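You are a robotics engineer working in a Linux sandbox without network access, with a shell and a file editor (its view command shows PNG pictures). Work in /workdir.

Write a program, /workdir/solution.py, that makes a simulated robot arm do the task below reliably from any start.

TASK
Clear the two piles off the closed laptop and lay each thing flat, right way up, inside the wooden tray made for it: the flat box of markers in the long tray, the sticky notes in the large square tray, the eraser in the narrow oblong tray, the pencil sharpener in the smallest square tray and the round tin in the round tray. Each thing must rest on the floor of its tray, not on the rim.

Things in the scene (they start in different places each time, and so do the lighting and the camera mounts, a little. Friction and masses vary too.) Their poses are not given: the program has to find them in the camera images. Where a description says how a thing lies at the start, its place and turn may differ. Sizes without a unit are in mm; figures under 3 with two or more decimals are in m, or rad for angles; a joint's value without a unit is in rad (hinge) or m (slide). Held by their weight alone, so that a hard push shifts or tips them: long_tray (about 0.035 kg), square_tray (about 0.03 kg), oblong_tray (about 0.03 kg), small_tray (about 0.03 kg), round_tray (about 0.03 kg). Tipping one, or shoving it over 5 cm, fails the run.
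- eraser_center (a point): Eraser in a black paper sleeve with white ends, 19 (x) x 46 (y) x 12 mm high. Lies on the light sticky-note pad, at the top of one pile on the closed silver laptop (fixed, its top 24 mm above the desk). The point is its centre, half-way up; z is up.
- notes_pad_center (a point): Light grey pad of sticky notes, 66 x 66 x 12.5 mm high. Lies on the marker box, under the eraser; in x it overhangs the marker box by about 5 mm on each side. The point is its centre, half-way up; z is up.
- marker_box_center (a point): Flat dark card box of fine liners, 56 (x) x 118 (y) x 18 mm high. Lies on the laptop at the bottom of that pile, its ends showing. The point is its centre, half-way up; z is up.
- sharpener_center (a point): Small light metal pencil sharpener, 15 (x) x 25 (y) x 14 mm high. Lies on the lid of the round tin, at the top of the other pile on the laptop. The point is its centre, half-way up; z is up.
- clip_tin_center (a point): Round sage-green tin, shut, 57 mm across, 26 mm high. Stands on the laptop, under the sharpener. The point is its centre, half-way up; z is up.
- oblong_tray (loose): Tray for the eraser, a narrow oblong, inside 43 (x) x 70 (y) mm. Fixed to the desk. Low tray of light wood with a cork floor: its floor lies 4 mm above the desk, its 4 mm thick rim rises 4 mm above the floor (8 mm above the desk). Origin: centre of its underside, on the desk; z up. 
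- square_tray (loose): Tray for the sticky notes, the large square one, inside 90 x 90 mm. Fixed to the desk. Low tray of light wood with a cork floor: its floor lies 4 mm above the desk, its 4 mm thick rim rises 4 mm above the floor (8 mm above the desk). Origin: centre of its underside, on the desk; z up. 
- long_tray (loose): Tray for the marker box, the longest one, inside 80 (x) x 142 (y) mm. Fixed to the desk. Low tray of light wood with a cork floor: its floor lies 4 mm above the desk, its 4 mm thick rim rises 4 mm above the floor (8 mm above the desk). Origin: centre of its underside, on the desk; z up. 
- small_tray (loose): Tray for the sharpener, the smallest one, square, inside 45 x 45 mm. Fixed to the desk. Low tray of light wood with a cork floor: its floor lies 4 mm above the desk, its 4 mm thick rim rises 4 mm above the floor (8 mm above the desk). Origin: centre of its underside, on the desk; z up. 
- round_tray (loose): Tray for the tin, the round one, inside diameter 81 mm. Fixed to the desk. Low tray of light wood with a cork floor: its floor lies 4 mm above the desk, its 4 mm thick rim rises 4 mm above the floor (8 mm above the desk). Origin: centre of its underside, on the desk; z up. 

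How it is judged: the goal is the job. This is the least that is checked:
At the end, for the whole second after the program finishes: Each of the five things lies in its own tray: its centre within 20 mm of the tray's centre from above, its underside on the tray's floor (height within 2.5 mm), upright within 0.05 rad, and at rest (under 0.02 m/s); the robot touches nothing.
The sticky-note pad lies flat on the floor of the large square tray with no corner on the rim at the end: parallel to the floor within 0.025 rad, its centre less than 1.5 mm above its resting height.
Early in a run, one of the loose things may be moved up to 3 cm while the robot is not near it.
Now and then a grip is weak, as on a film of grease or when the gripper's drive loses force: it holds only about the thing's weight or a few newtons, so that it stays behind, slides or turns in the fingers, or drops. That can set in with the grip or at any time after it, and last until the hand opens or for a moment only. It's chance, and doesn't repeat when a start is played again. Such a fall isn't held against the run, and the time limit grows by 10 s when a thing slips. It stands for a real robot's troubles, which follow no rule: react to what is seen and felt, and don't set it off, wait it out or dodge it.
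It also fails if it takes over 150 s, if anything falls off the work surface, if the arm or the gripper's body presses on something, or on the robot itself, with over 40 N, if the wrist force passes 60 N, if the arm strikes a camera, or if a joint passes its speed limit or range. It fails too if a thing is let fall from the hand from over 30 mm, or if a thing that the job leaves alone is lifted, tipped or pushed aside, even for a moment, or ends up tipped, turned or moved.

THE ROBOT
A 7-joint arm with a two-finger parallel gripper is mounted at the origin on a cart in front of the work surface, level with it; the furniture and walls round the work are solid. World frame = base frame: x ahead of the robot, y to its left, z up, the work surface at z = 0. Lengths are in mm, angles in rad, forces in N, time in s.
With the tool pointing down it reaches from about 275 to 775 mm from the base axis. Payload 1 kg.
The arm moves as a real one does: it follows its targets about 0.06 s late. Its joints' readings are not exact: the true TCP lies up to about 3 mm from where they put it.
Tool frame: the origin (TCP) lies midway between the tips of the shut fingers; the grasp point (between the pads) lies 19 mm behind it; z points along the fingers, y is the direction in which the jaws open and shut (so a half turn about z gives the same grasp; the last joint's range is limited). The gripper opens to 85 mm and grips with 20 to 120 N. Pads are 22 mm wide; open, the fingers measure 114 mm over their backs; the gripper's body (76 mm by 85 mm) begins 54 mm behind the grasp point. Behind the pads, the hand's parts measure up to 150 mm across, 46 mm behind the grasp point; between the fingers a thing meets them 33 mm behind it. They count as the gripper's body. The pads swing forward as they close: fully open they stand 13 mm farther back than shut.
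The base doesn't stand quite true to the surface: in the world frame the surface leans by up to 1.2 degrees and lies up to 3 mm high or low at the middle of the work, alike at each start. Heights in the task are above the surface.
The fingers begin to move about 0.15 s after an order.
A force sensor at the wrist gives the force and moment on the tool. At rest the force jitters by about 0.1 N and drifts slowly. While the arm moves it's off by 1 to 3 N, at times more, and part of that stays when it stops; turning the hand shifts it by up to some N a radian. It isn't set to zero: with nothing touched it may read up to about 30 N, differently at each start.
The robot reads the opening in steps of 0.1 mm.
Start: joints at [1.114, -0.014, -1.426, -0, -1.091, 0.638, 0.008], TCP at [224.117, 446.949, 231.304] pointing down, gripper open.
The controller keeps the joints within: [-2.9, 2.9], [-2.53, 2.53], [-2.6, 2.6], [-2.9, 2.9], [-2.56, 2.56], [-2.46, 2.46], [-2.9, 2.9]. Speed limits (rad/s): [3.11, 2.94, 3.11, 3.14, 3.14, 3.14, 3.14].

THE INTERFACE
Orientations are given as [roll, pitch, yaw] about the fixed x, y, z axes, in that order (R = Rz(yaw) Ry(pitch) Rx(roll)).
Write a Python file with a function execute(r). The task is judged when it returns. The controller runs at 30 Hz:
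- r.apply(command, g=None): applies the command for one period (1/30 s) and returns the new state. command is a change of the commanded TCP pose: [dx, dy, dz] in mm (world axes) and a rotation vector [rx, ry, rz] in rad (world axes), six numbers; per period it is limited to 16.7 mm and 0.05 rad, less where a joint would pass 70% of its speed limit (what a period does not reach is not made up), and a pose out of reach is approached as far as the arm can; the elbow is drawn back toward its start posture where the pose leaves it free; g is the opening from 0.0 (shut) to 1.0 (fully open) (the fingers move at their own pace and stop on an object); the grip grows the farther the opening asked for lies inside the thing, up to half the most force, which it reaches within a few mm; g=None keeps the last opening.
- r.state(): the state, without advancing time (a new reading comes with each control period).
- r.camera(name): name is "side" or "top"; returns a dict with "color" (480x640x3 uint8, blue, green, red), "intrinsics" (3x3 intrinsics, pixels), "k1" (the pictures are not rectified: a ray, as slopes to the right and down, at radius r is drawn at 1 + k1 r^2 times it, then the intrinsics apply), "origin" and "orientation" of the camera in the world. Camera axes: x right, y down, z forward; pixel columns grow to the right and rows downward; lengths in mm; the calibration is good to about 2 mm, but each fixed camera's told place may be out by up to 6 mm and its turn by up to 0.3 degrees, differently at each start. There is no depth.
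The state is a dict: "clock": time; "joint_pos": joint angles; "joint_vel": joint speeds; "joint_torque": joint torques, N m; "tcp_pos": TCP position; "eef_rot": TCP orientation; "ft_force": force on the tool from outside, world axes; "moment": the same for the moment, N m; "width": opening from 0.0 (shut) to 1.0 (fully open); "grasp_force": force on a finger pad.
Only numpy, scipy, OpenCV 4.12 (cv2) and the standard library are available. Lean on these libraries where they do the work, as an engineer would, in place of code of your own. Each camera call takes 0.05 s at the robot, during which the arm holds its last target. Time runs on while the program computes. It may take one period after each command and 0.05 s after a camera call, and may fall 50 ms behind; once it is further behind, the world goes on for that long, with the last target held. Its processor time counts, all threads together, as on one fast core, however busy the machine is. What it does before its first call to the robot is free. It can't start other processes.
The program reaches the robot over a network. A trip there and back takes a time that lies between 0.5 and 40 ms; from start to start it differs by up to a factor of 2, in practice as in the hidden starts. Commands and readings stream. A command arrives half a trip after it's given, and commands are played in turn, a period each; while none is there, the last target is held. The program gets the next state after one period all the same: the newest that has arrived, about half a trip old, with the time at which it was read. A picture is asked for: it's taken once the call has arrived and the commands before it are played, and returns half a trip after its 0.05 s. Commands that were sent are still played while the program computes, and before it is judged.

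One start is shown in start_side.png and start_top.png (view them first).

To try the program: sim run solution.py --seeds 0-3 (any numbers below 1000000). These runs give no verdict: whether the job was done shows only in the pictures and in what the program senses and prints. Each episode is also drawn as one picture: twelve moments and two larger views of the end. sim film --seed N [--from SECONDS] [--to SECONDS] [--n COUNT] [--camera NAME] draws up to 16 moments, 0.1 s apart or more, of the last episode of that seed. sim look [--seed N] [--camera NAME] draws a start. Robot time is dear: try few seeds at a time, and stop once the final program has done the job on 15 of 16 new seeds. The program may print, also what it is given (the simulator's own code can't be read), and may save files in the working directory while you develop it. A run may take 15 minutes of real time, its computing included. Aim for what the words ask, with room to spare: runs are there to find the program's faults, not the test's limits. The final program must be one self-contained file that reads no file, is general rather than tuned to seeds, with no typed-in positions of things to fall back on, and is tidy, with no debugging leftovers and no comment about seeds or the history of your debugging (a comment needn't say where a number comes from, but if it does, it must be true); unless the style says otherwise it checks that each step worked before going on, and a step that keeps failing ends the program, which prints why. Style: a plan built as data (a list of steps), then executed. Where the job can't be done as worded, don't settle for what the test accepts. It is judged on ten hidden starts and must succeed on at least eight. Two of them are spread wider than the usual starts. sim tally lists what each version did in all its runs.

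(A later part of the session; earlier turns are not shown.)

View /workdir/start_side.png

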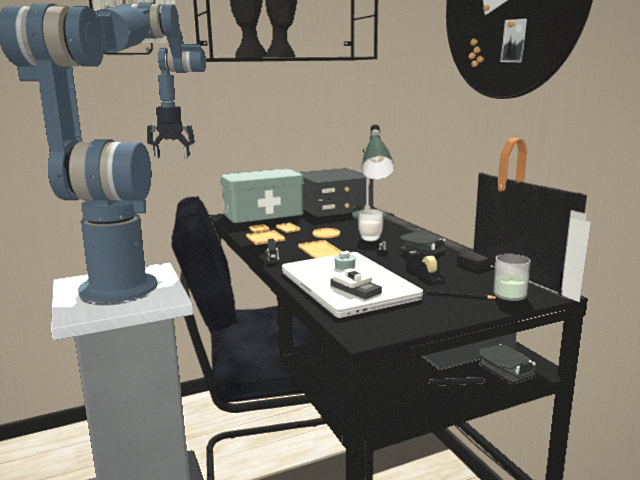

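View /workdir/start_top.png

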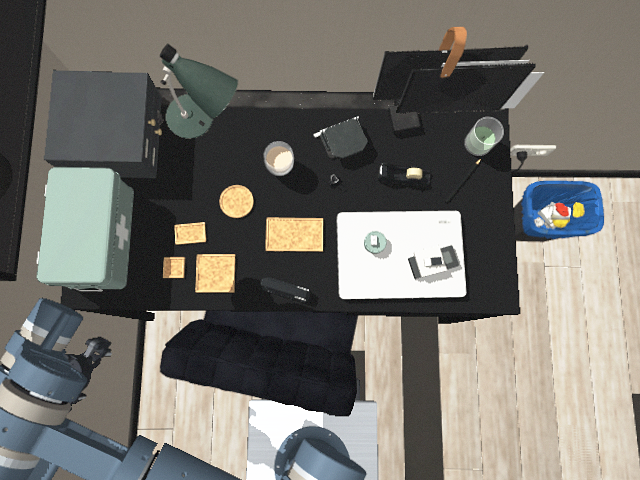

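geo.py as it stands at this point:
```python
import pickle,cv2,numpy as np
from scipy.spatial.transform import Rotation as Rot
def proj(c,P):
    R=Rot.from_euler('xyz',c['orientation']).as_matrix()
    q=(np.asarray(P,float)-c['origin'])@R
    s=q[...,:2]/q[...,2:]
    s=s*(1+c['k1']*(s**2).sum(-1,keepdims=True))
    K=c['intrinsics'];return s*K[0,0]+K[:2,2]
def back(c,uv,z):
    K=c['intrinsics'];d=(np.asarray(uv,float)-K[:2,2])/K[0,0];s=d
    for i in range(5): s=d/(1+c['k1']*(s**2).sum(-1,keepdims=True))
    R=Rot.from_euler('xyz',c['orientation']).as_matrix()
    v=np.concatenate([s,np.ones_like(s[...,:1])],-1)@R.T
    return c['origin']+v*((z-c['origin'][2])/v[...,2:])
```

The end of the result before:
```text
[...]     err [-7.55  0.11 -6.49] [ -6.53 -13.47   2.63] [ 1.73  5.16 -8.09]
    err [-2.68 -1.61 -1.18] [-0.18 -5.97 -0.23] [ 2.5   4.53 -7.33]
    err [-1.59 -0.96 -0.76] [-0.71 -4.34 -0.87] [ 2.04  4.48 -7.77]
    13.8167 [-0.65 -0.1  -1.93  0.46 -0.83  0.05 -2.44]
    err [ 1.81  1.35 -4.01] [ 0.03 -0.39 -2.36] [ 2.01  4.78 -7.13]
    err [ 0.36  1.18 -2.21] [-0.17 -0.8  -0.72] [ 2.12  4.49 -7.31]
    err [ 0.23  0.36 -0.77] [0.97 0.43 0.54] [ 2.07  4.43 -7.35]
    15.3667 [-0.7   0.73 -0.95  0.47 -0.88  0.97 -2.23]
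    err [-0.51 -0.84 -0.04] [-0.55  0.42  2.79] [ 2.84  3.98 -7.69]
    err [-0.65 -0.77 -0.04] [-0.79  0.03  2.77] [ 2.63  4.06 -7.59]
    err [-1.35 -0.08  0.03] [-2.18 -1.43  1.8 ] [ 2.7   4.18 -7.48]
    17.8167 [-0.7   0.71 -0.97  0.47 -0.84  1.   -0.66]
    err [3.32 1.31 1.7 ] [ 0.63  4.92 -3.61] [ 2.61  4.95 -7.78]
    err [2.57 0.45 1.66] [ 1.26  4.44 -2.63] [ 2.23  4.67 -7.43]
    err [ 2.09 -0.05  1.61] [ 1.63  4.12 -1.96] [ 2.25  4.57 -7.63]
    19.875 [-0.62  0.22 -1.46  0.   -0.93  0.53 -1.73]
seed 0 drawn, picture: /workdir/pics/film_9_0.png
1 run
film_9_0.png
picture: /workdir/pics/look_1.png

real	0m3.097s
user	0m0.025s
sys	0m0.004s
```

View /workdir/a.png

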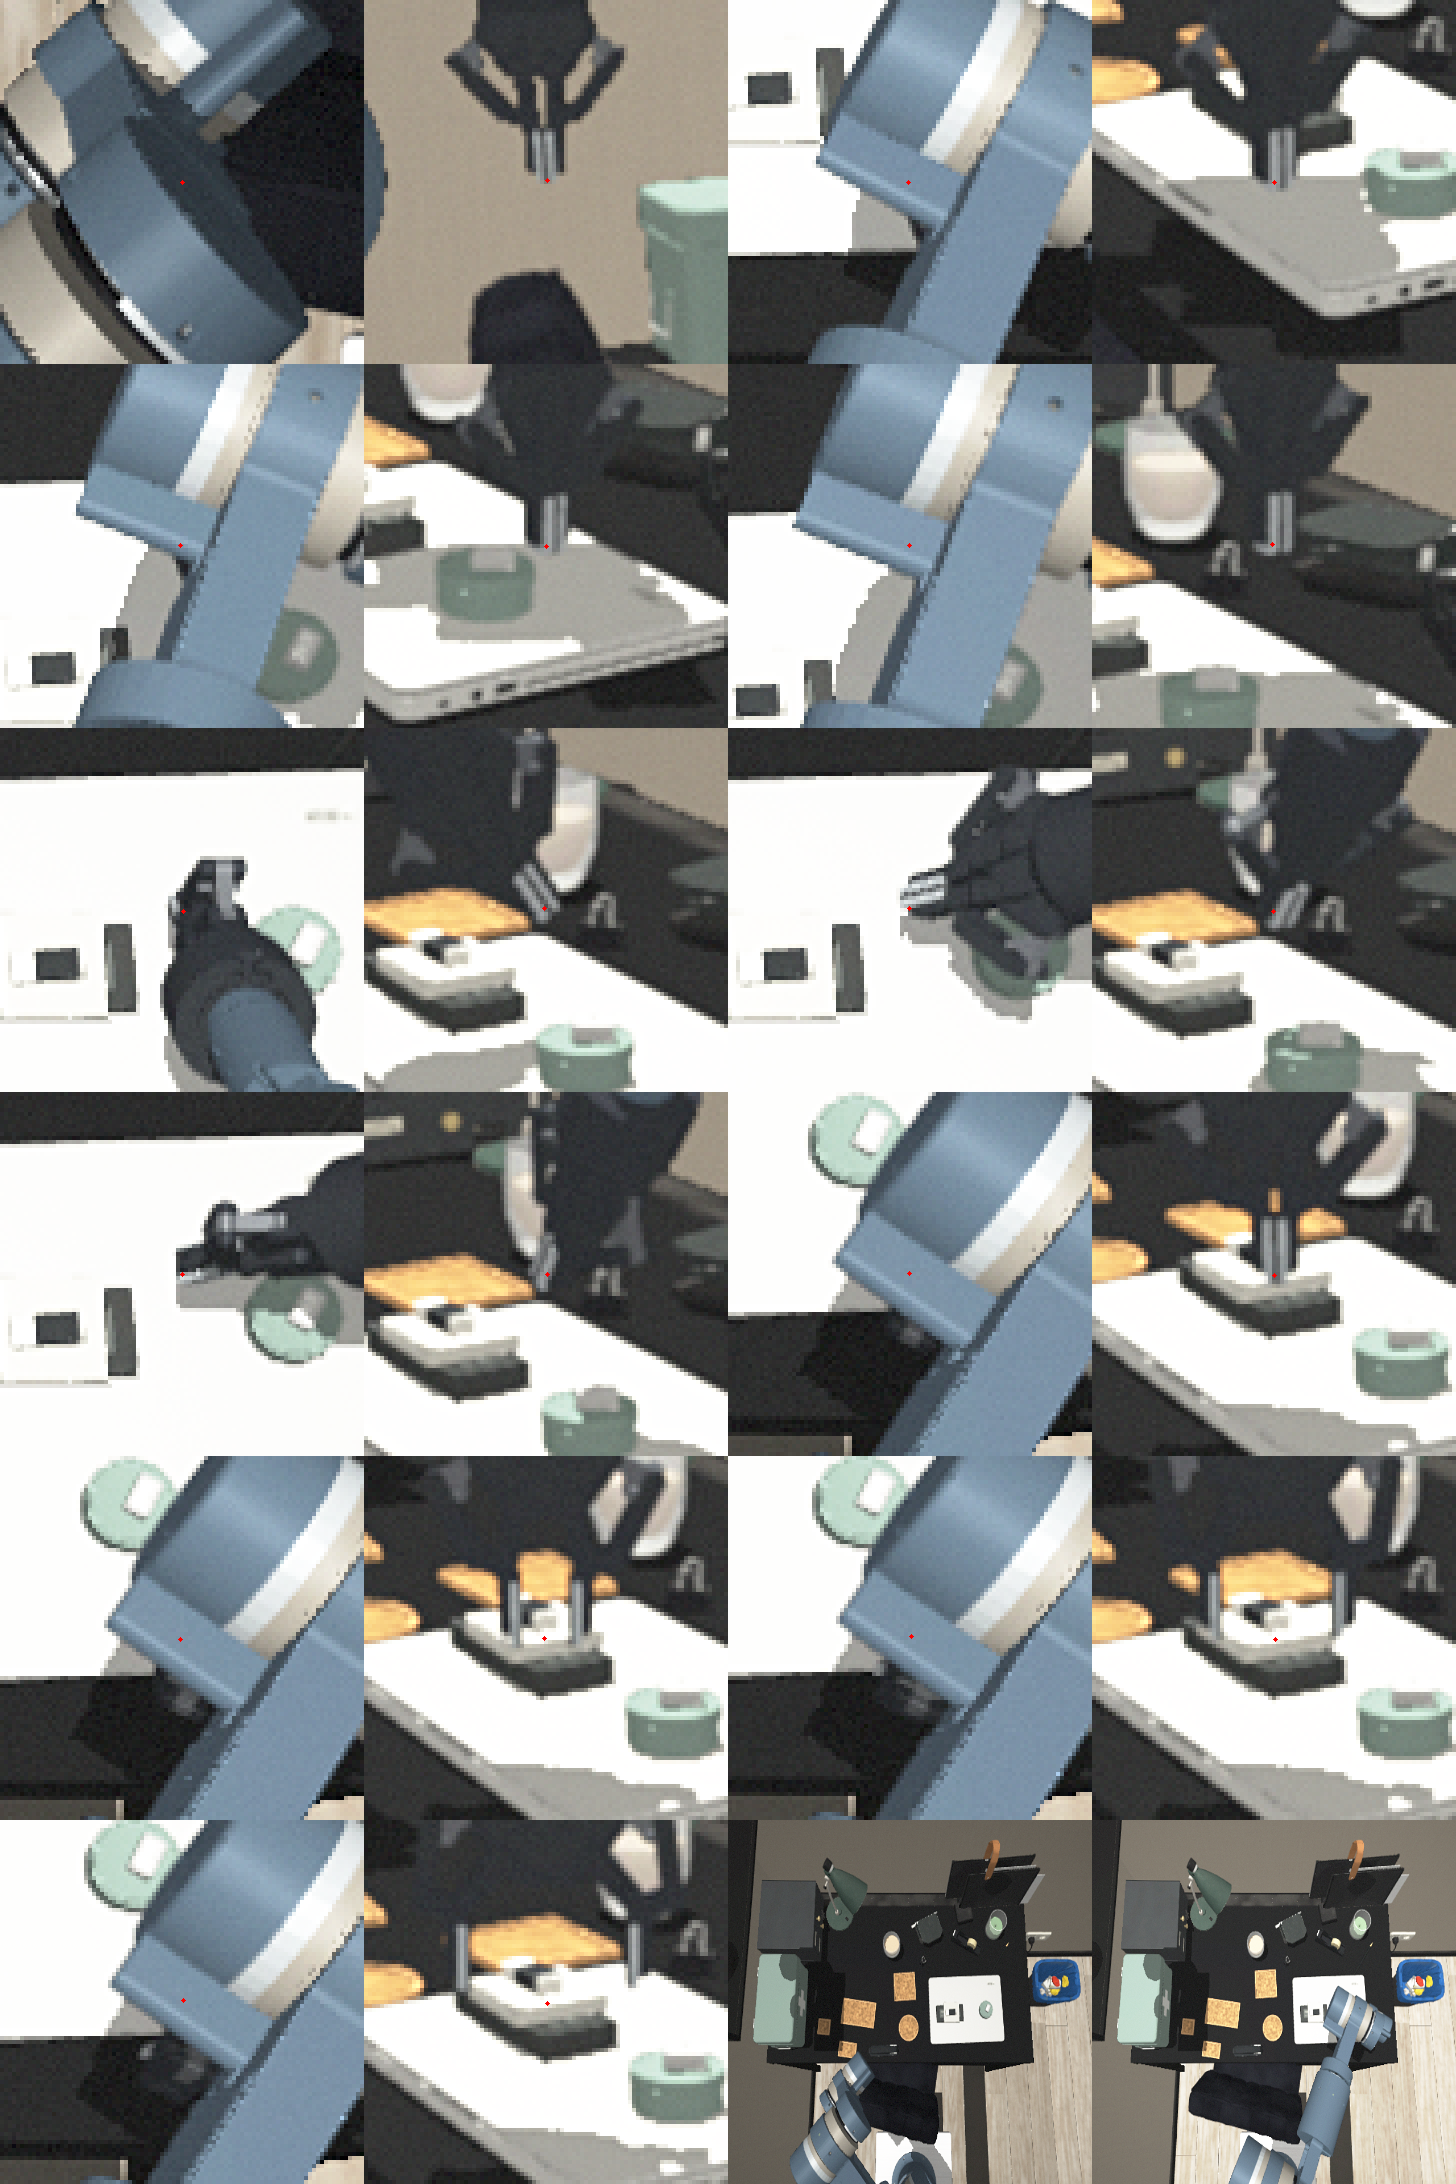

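```bash
cd /workdir; cat > exp2.py <<'E'
import pickle,numpy as np
from scipy.spatial.transform import Rotation as Rot
np.set_printoptions(precision=2,suppress=True,linewidth=170)
class A:
    def __init__(s,r):
        s.r=r;s.s=r.state();s.p=s.s['tcp_pos'].copy();s.R=Rot.from_euler('xyz',s.s['eef_rot']);s.h=[(s.p,s.R)]*5;s.k=.2;s.log=[]
    def step(s,p,R,g=None):
        pd,Rd=s.h[-3]
        e=np.r_[pd-s.s['tcp_pos'],(Rd*Rot.from_euler('xyz',s.s['eef_rot']).inv()).as_rotvec()]
        s.s=s.r.apply(np.r_[p-s.p,(R*s.R.inv()).as_rotvec()]+s.k*e,g)
        s.p,s.R=p,R;s.h.append((p,R));s.log.append(np.r_[s.s['clock'],p,s.s['tcp_pos'],e,s.s['ft_force'],s.s['width'],s.s['joint_pos']])
    def hold(s,n,g=None):
        for i in range(n):s.step(s.p,s.R,g)
    def move(s,p,R,v=300,g=None):
        p0,R0=s.p,s.R;d=np.array(p)-p0;w=(R*R0.inv()).as_rotvec();L=np.linalg.norm(d)
        n=int(30*max(1.5*L/v,np.sqrt(6*L/900),np.linalg.norm(w)))
        for t in np.linspace(0,1,n+1)[1:]:
            u=3*t*t-2*t**3;s.step(p0+u*d,Rot.from_rotvec(u*w)*R0,g)
    def touch(s,zs,vs):
        v=0;F=[]
        while 1:
            v=min(v+20,150,vs+4*max(0,s.p[2]-zs));s.step(s.p-[0,0,v/30],s.R);F.append(s.s['ft_force'][2])
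            if len(F)>12 and F[-1]-np.median(F[-12:-3])>2.5:break
        print('touch',s.s['tcp_pos'],s.s['clock'])
        s.r.apply([0,0,3,0,0,0])
def execute(r):
    a=A(r);down=lambda y:Rot.from_euler('xyz',[np.pi,0,y])
    a.move([300,150,230],down(1.57),g=0)
    for k,xy,zs,vs in((.12,[470,-260],29,6),(.2,[620,-260],29,8),(.3,[620,-120],31,8),(.2,[620,200],10,8)):
        a.k=k
        a.move(xy+[110],down(1.57));a.move(xy+[60],down(1.57));a.hold(25);a.touch(zs,vs);a.move(xy+[110],down(1.57))
    np.save('data/exp2.npy',a.log)
E
sim run exp2.py --seeds 0; python3 -c "import matplotlib" ; cat > plot.py <<'E'
import numpy as np,cv2
def plot(t,rows,fn):
    W=1800;out=[]
    for Y,lim in rows:
        im=np.full((260,W,3),255,np.uint8)
        for v in np.linspace(-lim,lim,11):cv2.line(im,(0,int(130-v/lim*125)),(W,int(130-v/lim*125)),(220,)*3 if abs(v)>1e-9 else (0,0,0))
        for s in range(int(t[0])+1,int(t[-1])+1):cv2.putText(im,str(s),(int((s-t[0])/(t[-1]-t[0])*W),250),0,.4,0)
        for y,c in zip(Y.T,[(0,0,255),(0,160,0),(255,0,0)]):cv2.polylines(im,[np.c_[(t-t[0])/(t[-1]-t[0])*W,130-y/lim*125].astype(np.int32)],False,c,1,cv2.LINE_AA)
        cv2.putText(im,str(lim),(0,15),0,.5,0);out.append(im)
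    cv2.imwrite(fn,np.vstack(out))
if __name__=='__main__':
    L=np.load('data/exp2.npy');plot(L[:,0],[(L[:,[3,6]],125),(L[:,7:10],5),(L[:,10:13]*1000,10),(L[:,13:16]-L[0,13:16],25)],'a.png')
E
python3 plot.py
```

View /workdir/a.png

```bash
cd /workdir; for s in $(seq 11 33); do sim look --seed $s --camera top >/dev/null; done; python3 -c "
import cv2,numpy as np
I=[cv2.imread(f'pics/look_{i}.png') for i in range(1,25)];print(I[0].shape)
T=[cv2.resize(i,(640,480))[80:340,80:540] for i in I]
cv2.imwrite('b.png',np.vstack([np.hstack(T[i:i+4]) for i in range(0,24,4)]))"
```

View /workdir/b.png

```text
seed 0: ran (23.64 s)
  peaks (forces smoothed over 0.04 s; joint_speed as a share of its limit): {'wrist_N': 49.47, 'joint_speed': 0.35}
  printed:
    touch [ 469.79 -260.4    22.69] 7.1
    touch [ 620.19 -259.32   23.71] 11.7333
    touch [ 616.4  -120.43   24.29] 15.8667
    touch [620.03 199.51   2.95] 21.4667
seed 0 drawn, picture: /workdir/pics/film_10_0.png
1 run
Traceback (most recent call last):
  File "<string>", line 1, in <module>
    import matplotlib
ModuleNotFoundError: No module named 'matplotlib'
```

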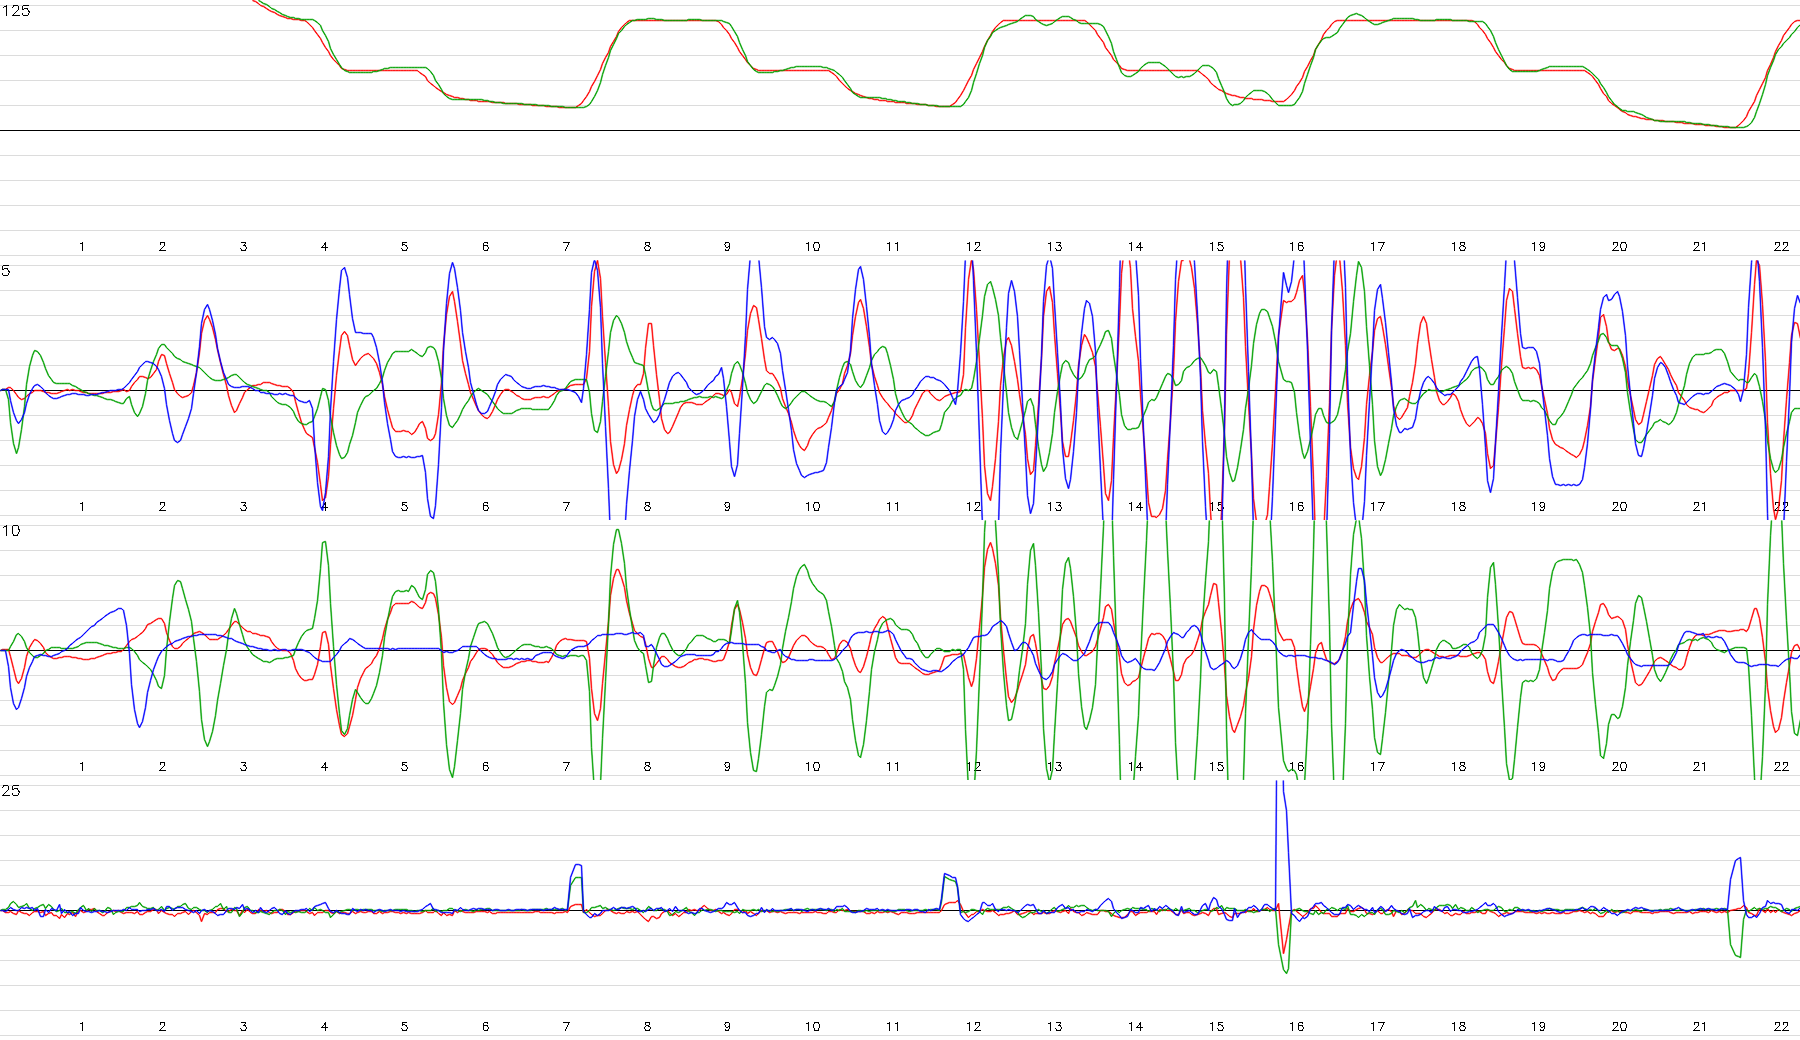

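```text
(480, 640, 3)
```

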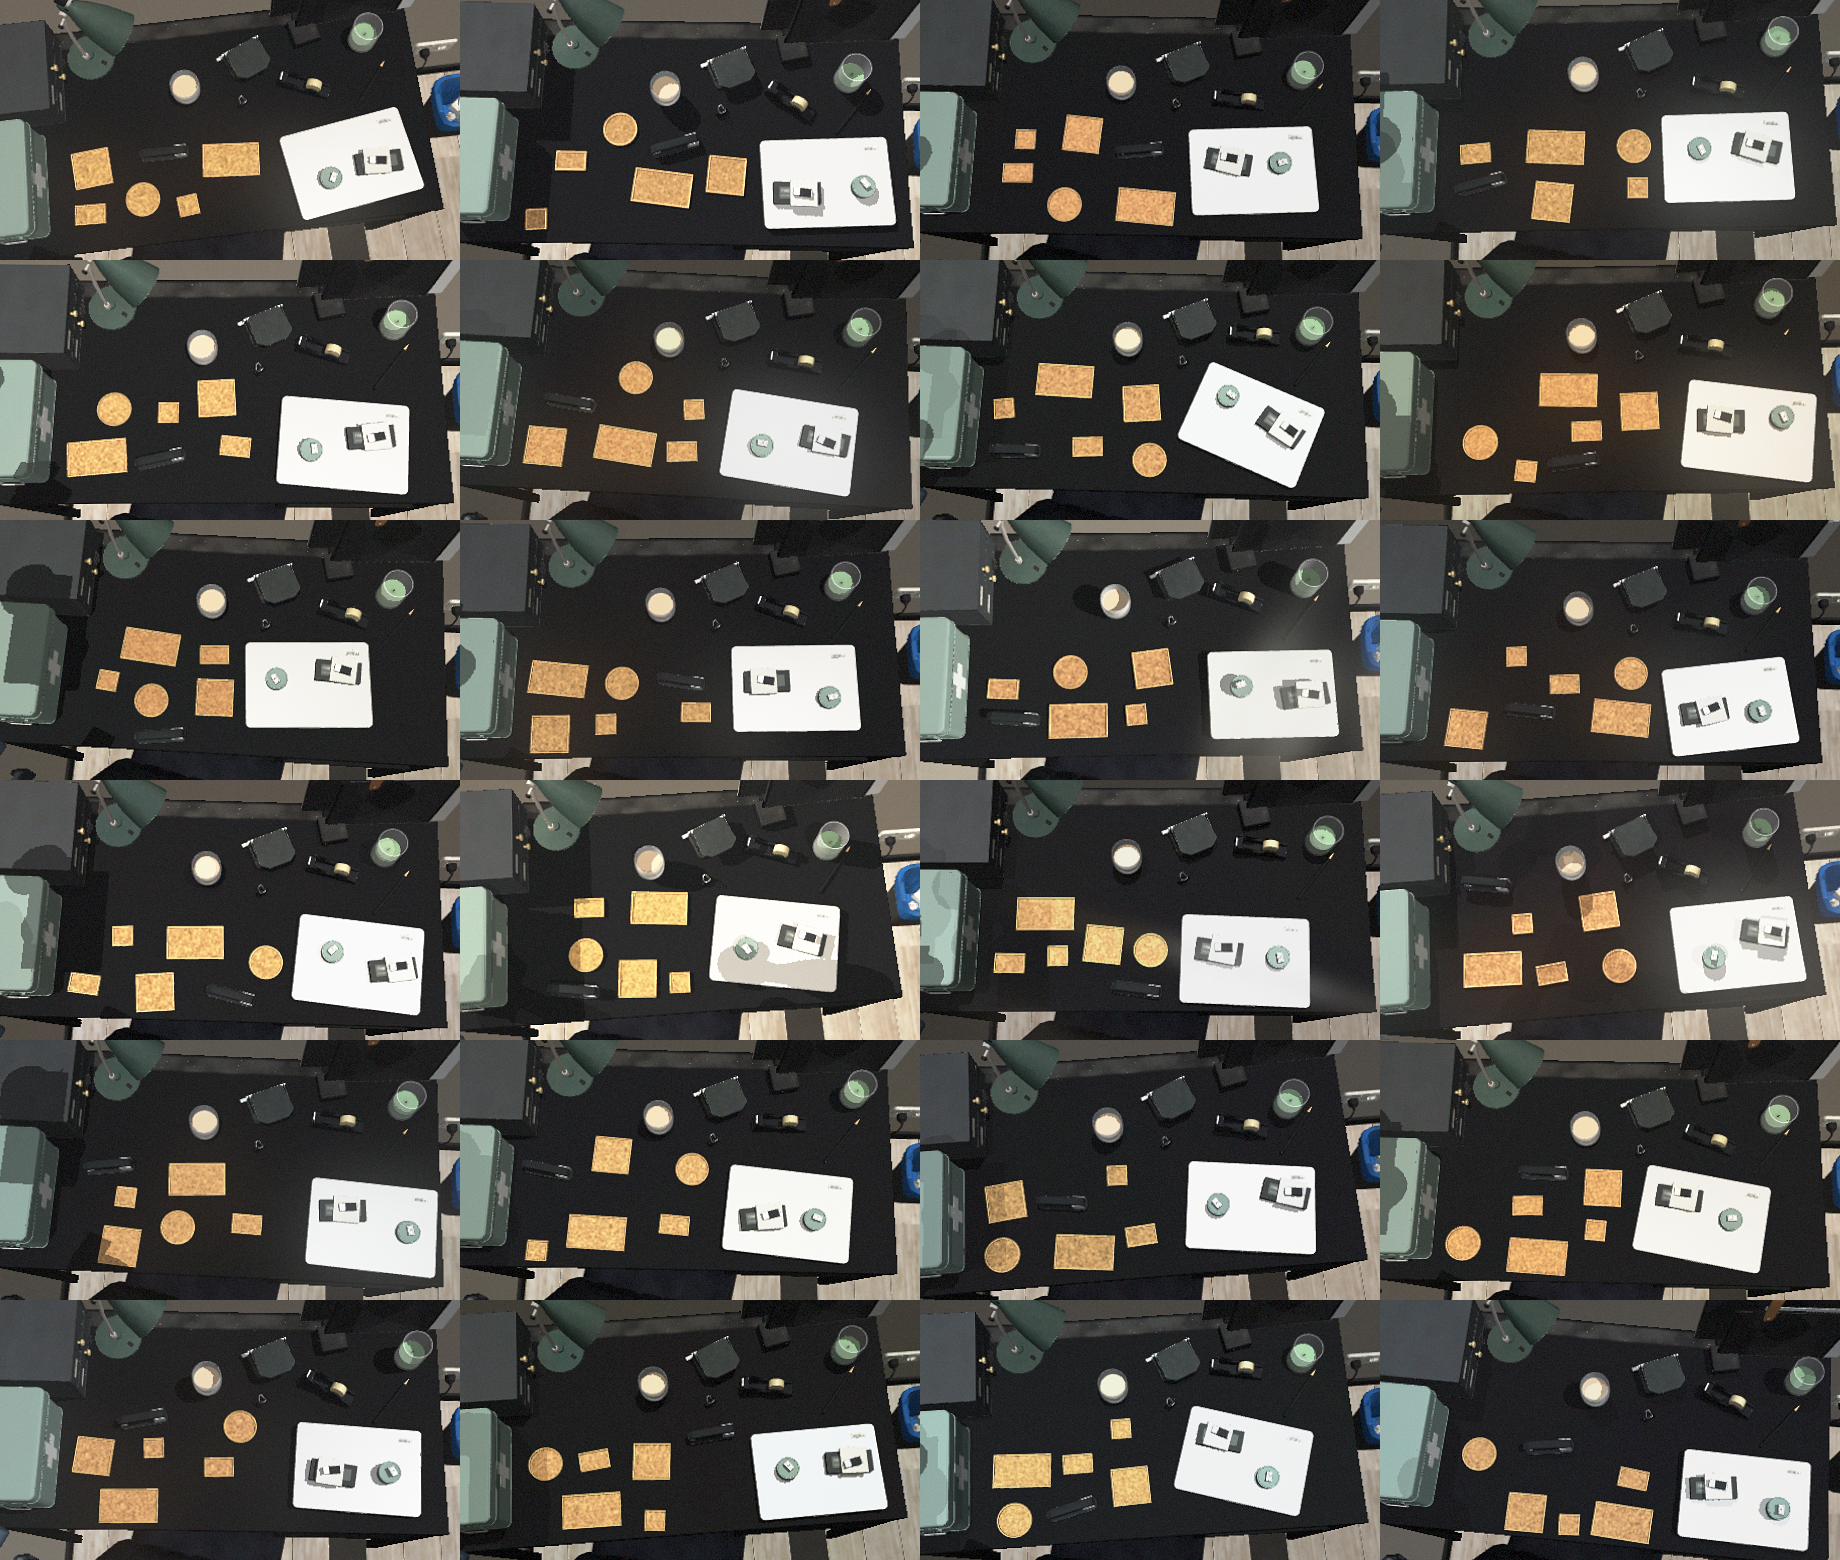

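```bash
cd /workdir; cat > v4.py <<'E'
from geo import *
d=pickle.load(open('data/s2.pkl','rb'))
t=np.mean([c['color'] for c in d['top']],0);s=np.mean([c['color'] for c in d['side']],0)
g=lambda a:(255*(a/255)**.55).astype(np.uint8)
X,Y=np.meshgrid(np.arange(900,330,-.6),np.arange(620,-400,-.6),indexing='ij')
uv=proj(d['top'][0],np.stack([X,Y,0*X],-1)).astype(np.float32)
o=cv2.remap(g(t),uv,None,cv2.INTER_CUBIC)
for x in range(400,900,100):
  for y in range(-300,700,100):cv2.putText(o,f'.{x},{y}',(int((620-y)/.6),int((900-x)/.6)),0,.4,(0,0,255))
S=cv2.resize(g(s)[110:310,180:520],None,fx=5,fy=5,interpolation=cv2.INTER_CUBIC)
for uv,z in(((280.5,160),50),((210,171),30),((135,290),0)):
  p=back(d['top'][0],uv,z);print(p)
  for h in range(0,201,25):
    u=(proj(d['side'][0],[*p[:2],h])-[180,110]+.5)*5;cv2.circle(S,tuple(u.astype(int)),3,(0,0,255),-1)
cv2.imwrite('a.png',np.vstack([o[:,:1700],S]))
E
python3 v4.py
```

View /workdir/a.png

```text
[772.95507896  98.55004912  50.        ]
[755.70919791 288.94147064  30.        ]
[446.46419368 486.12674152   0.        ]
```

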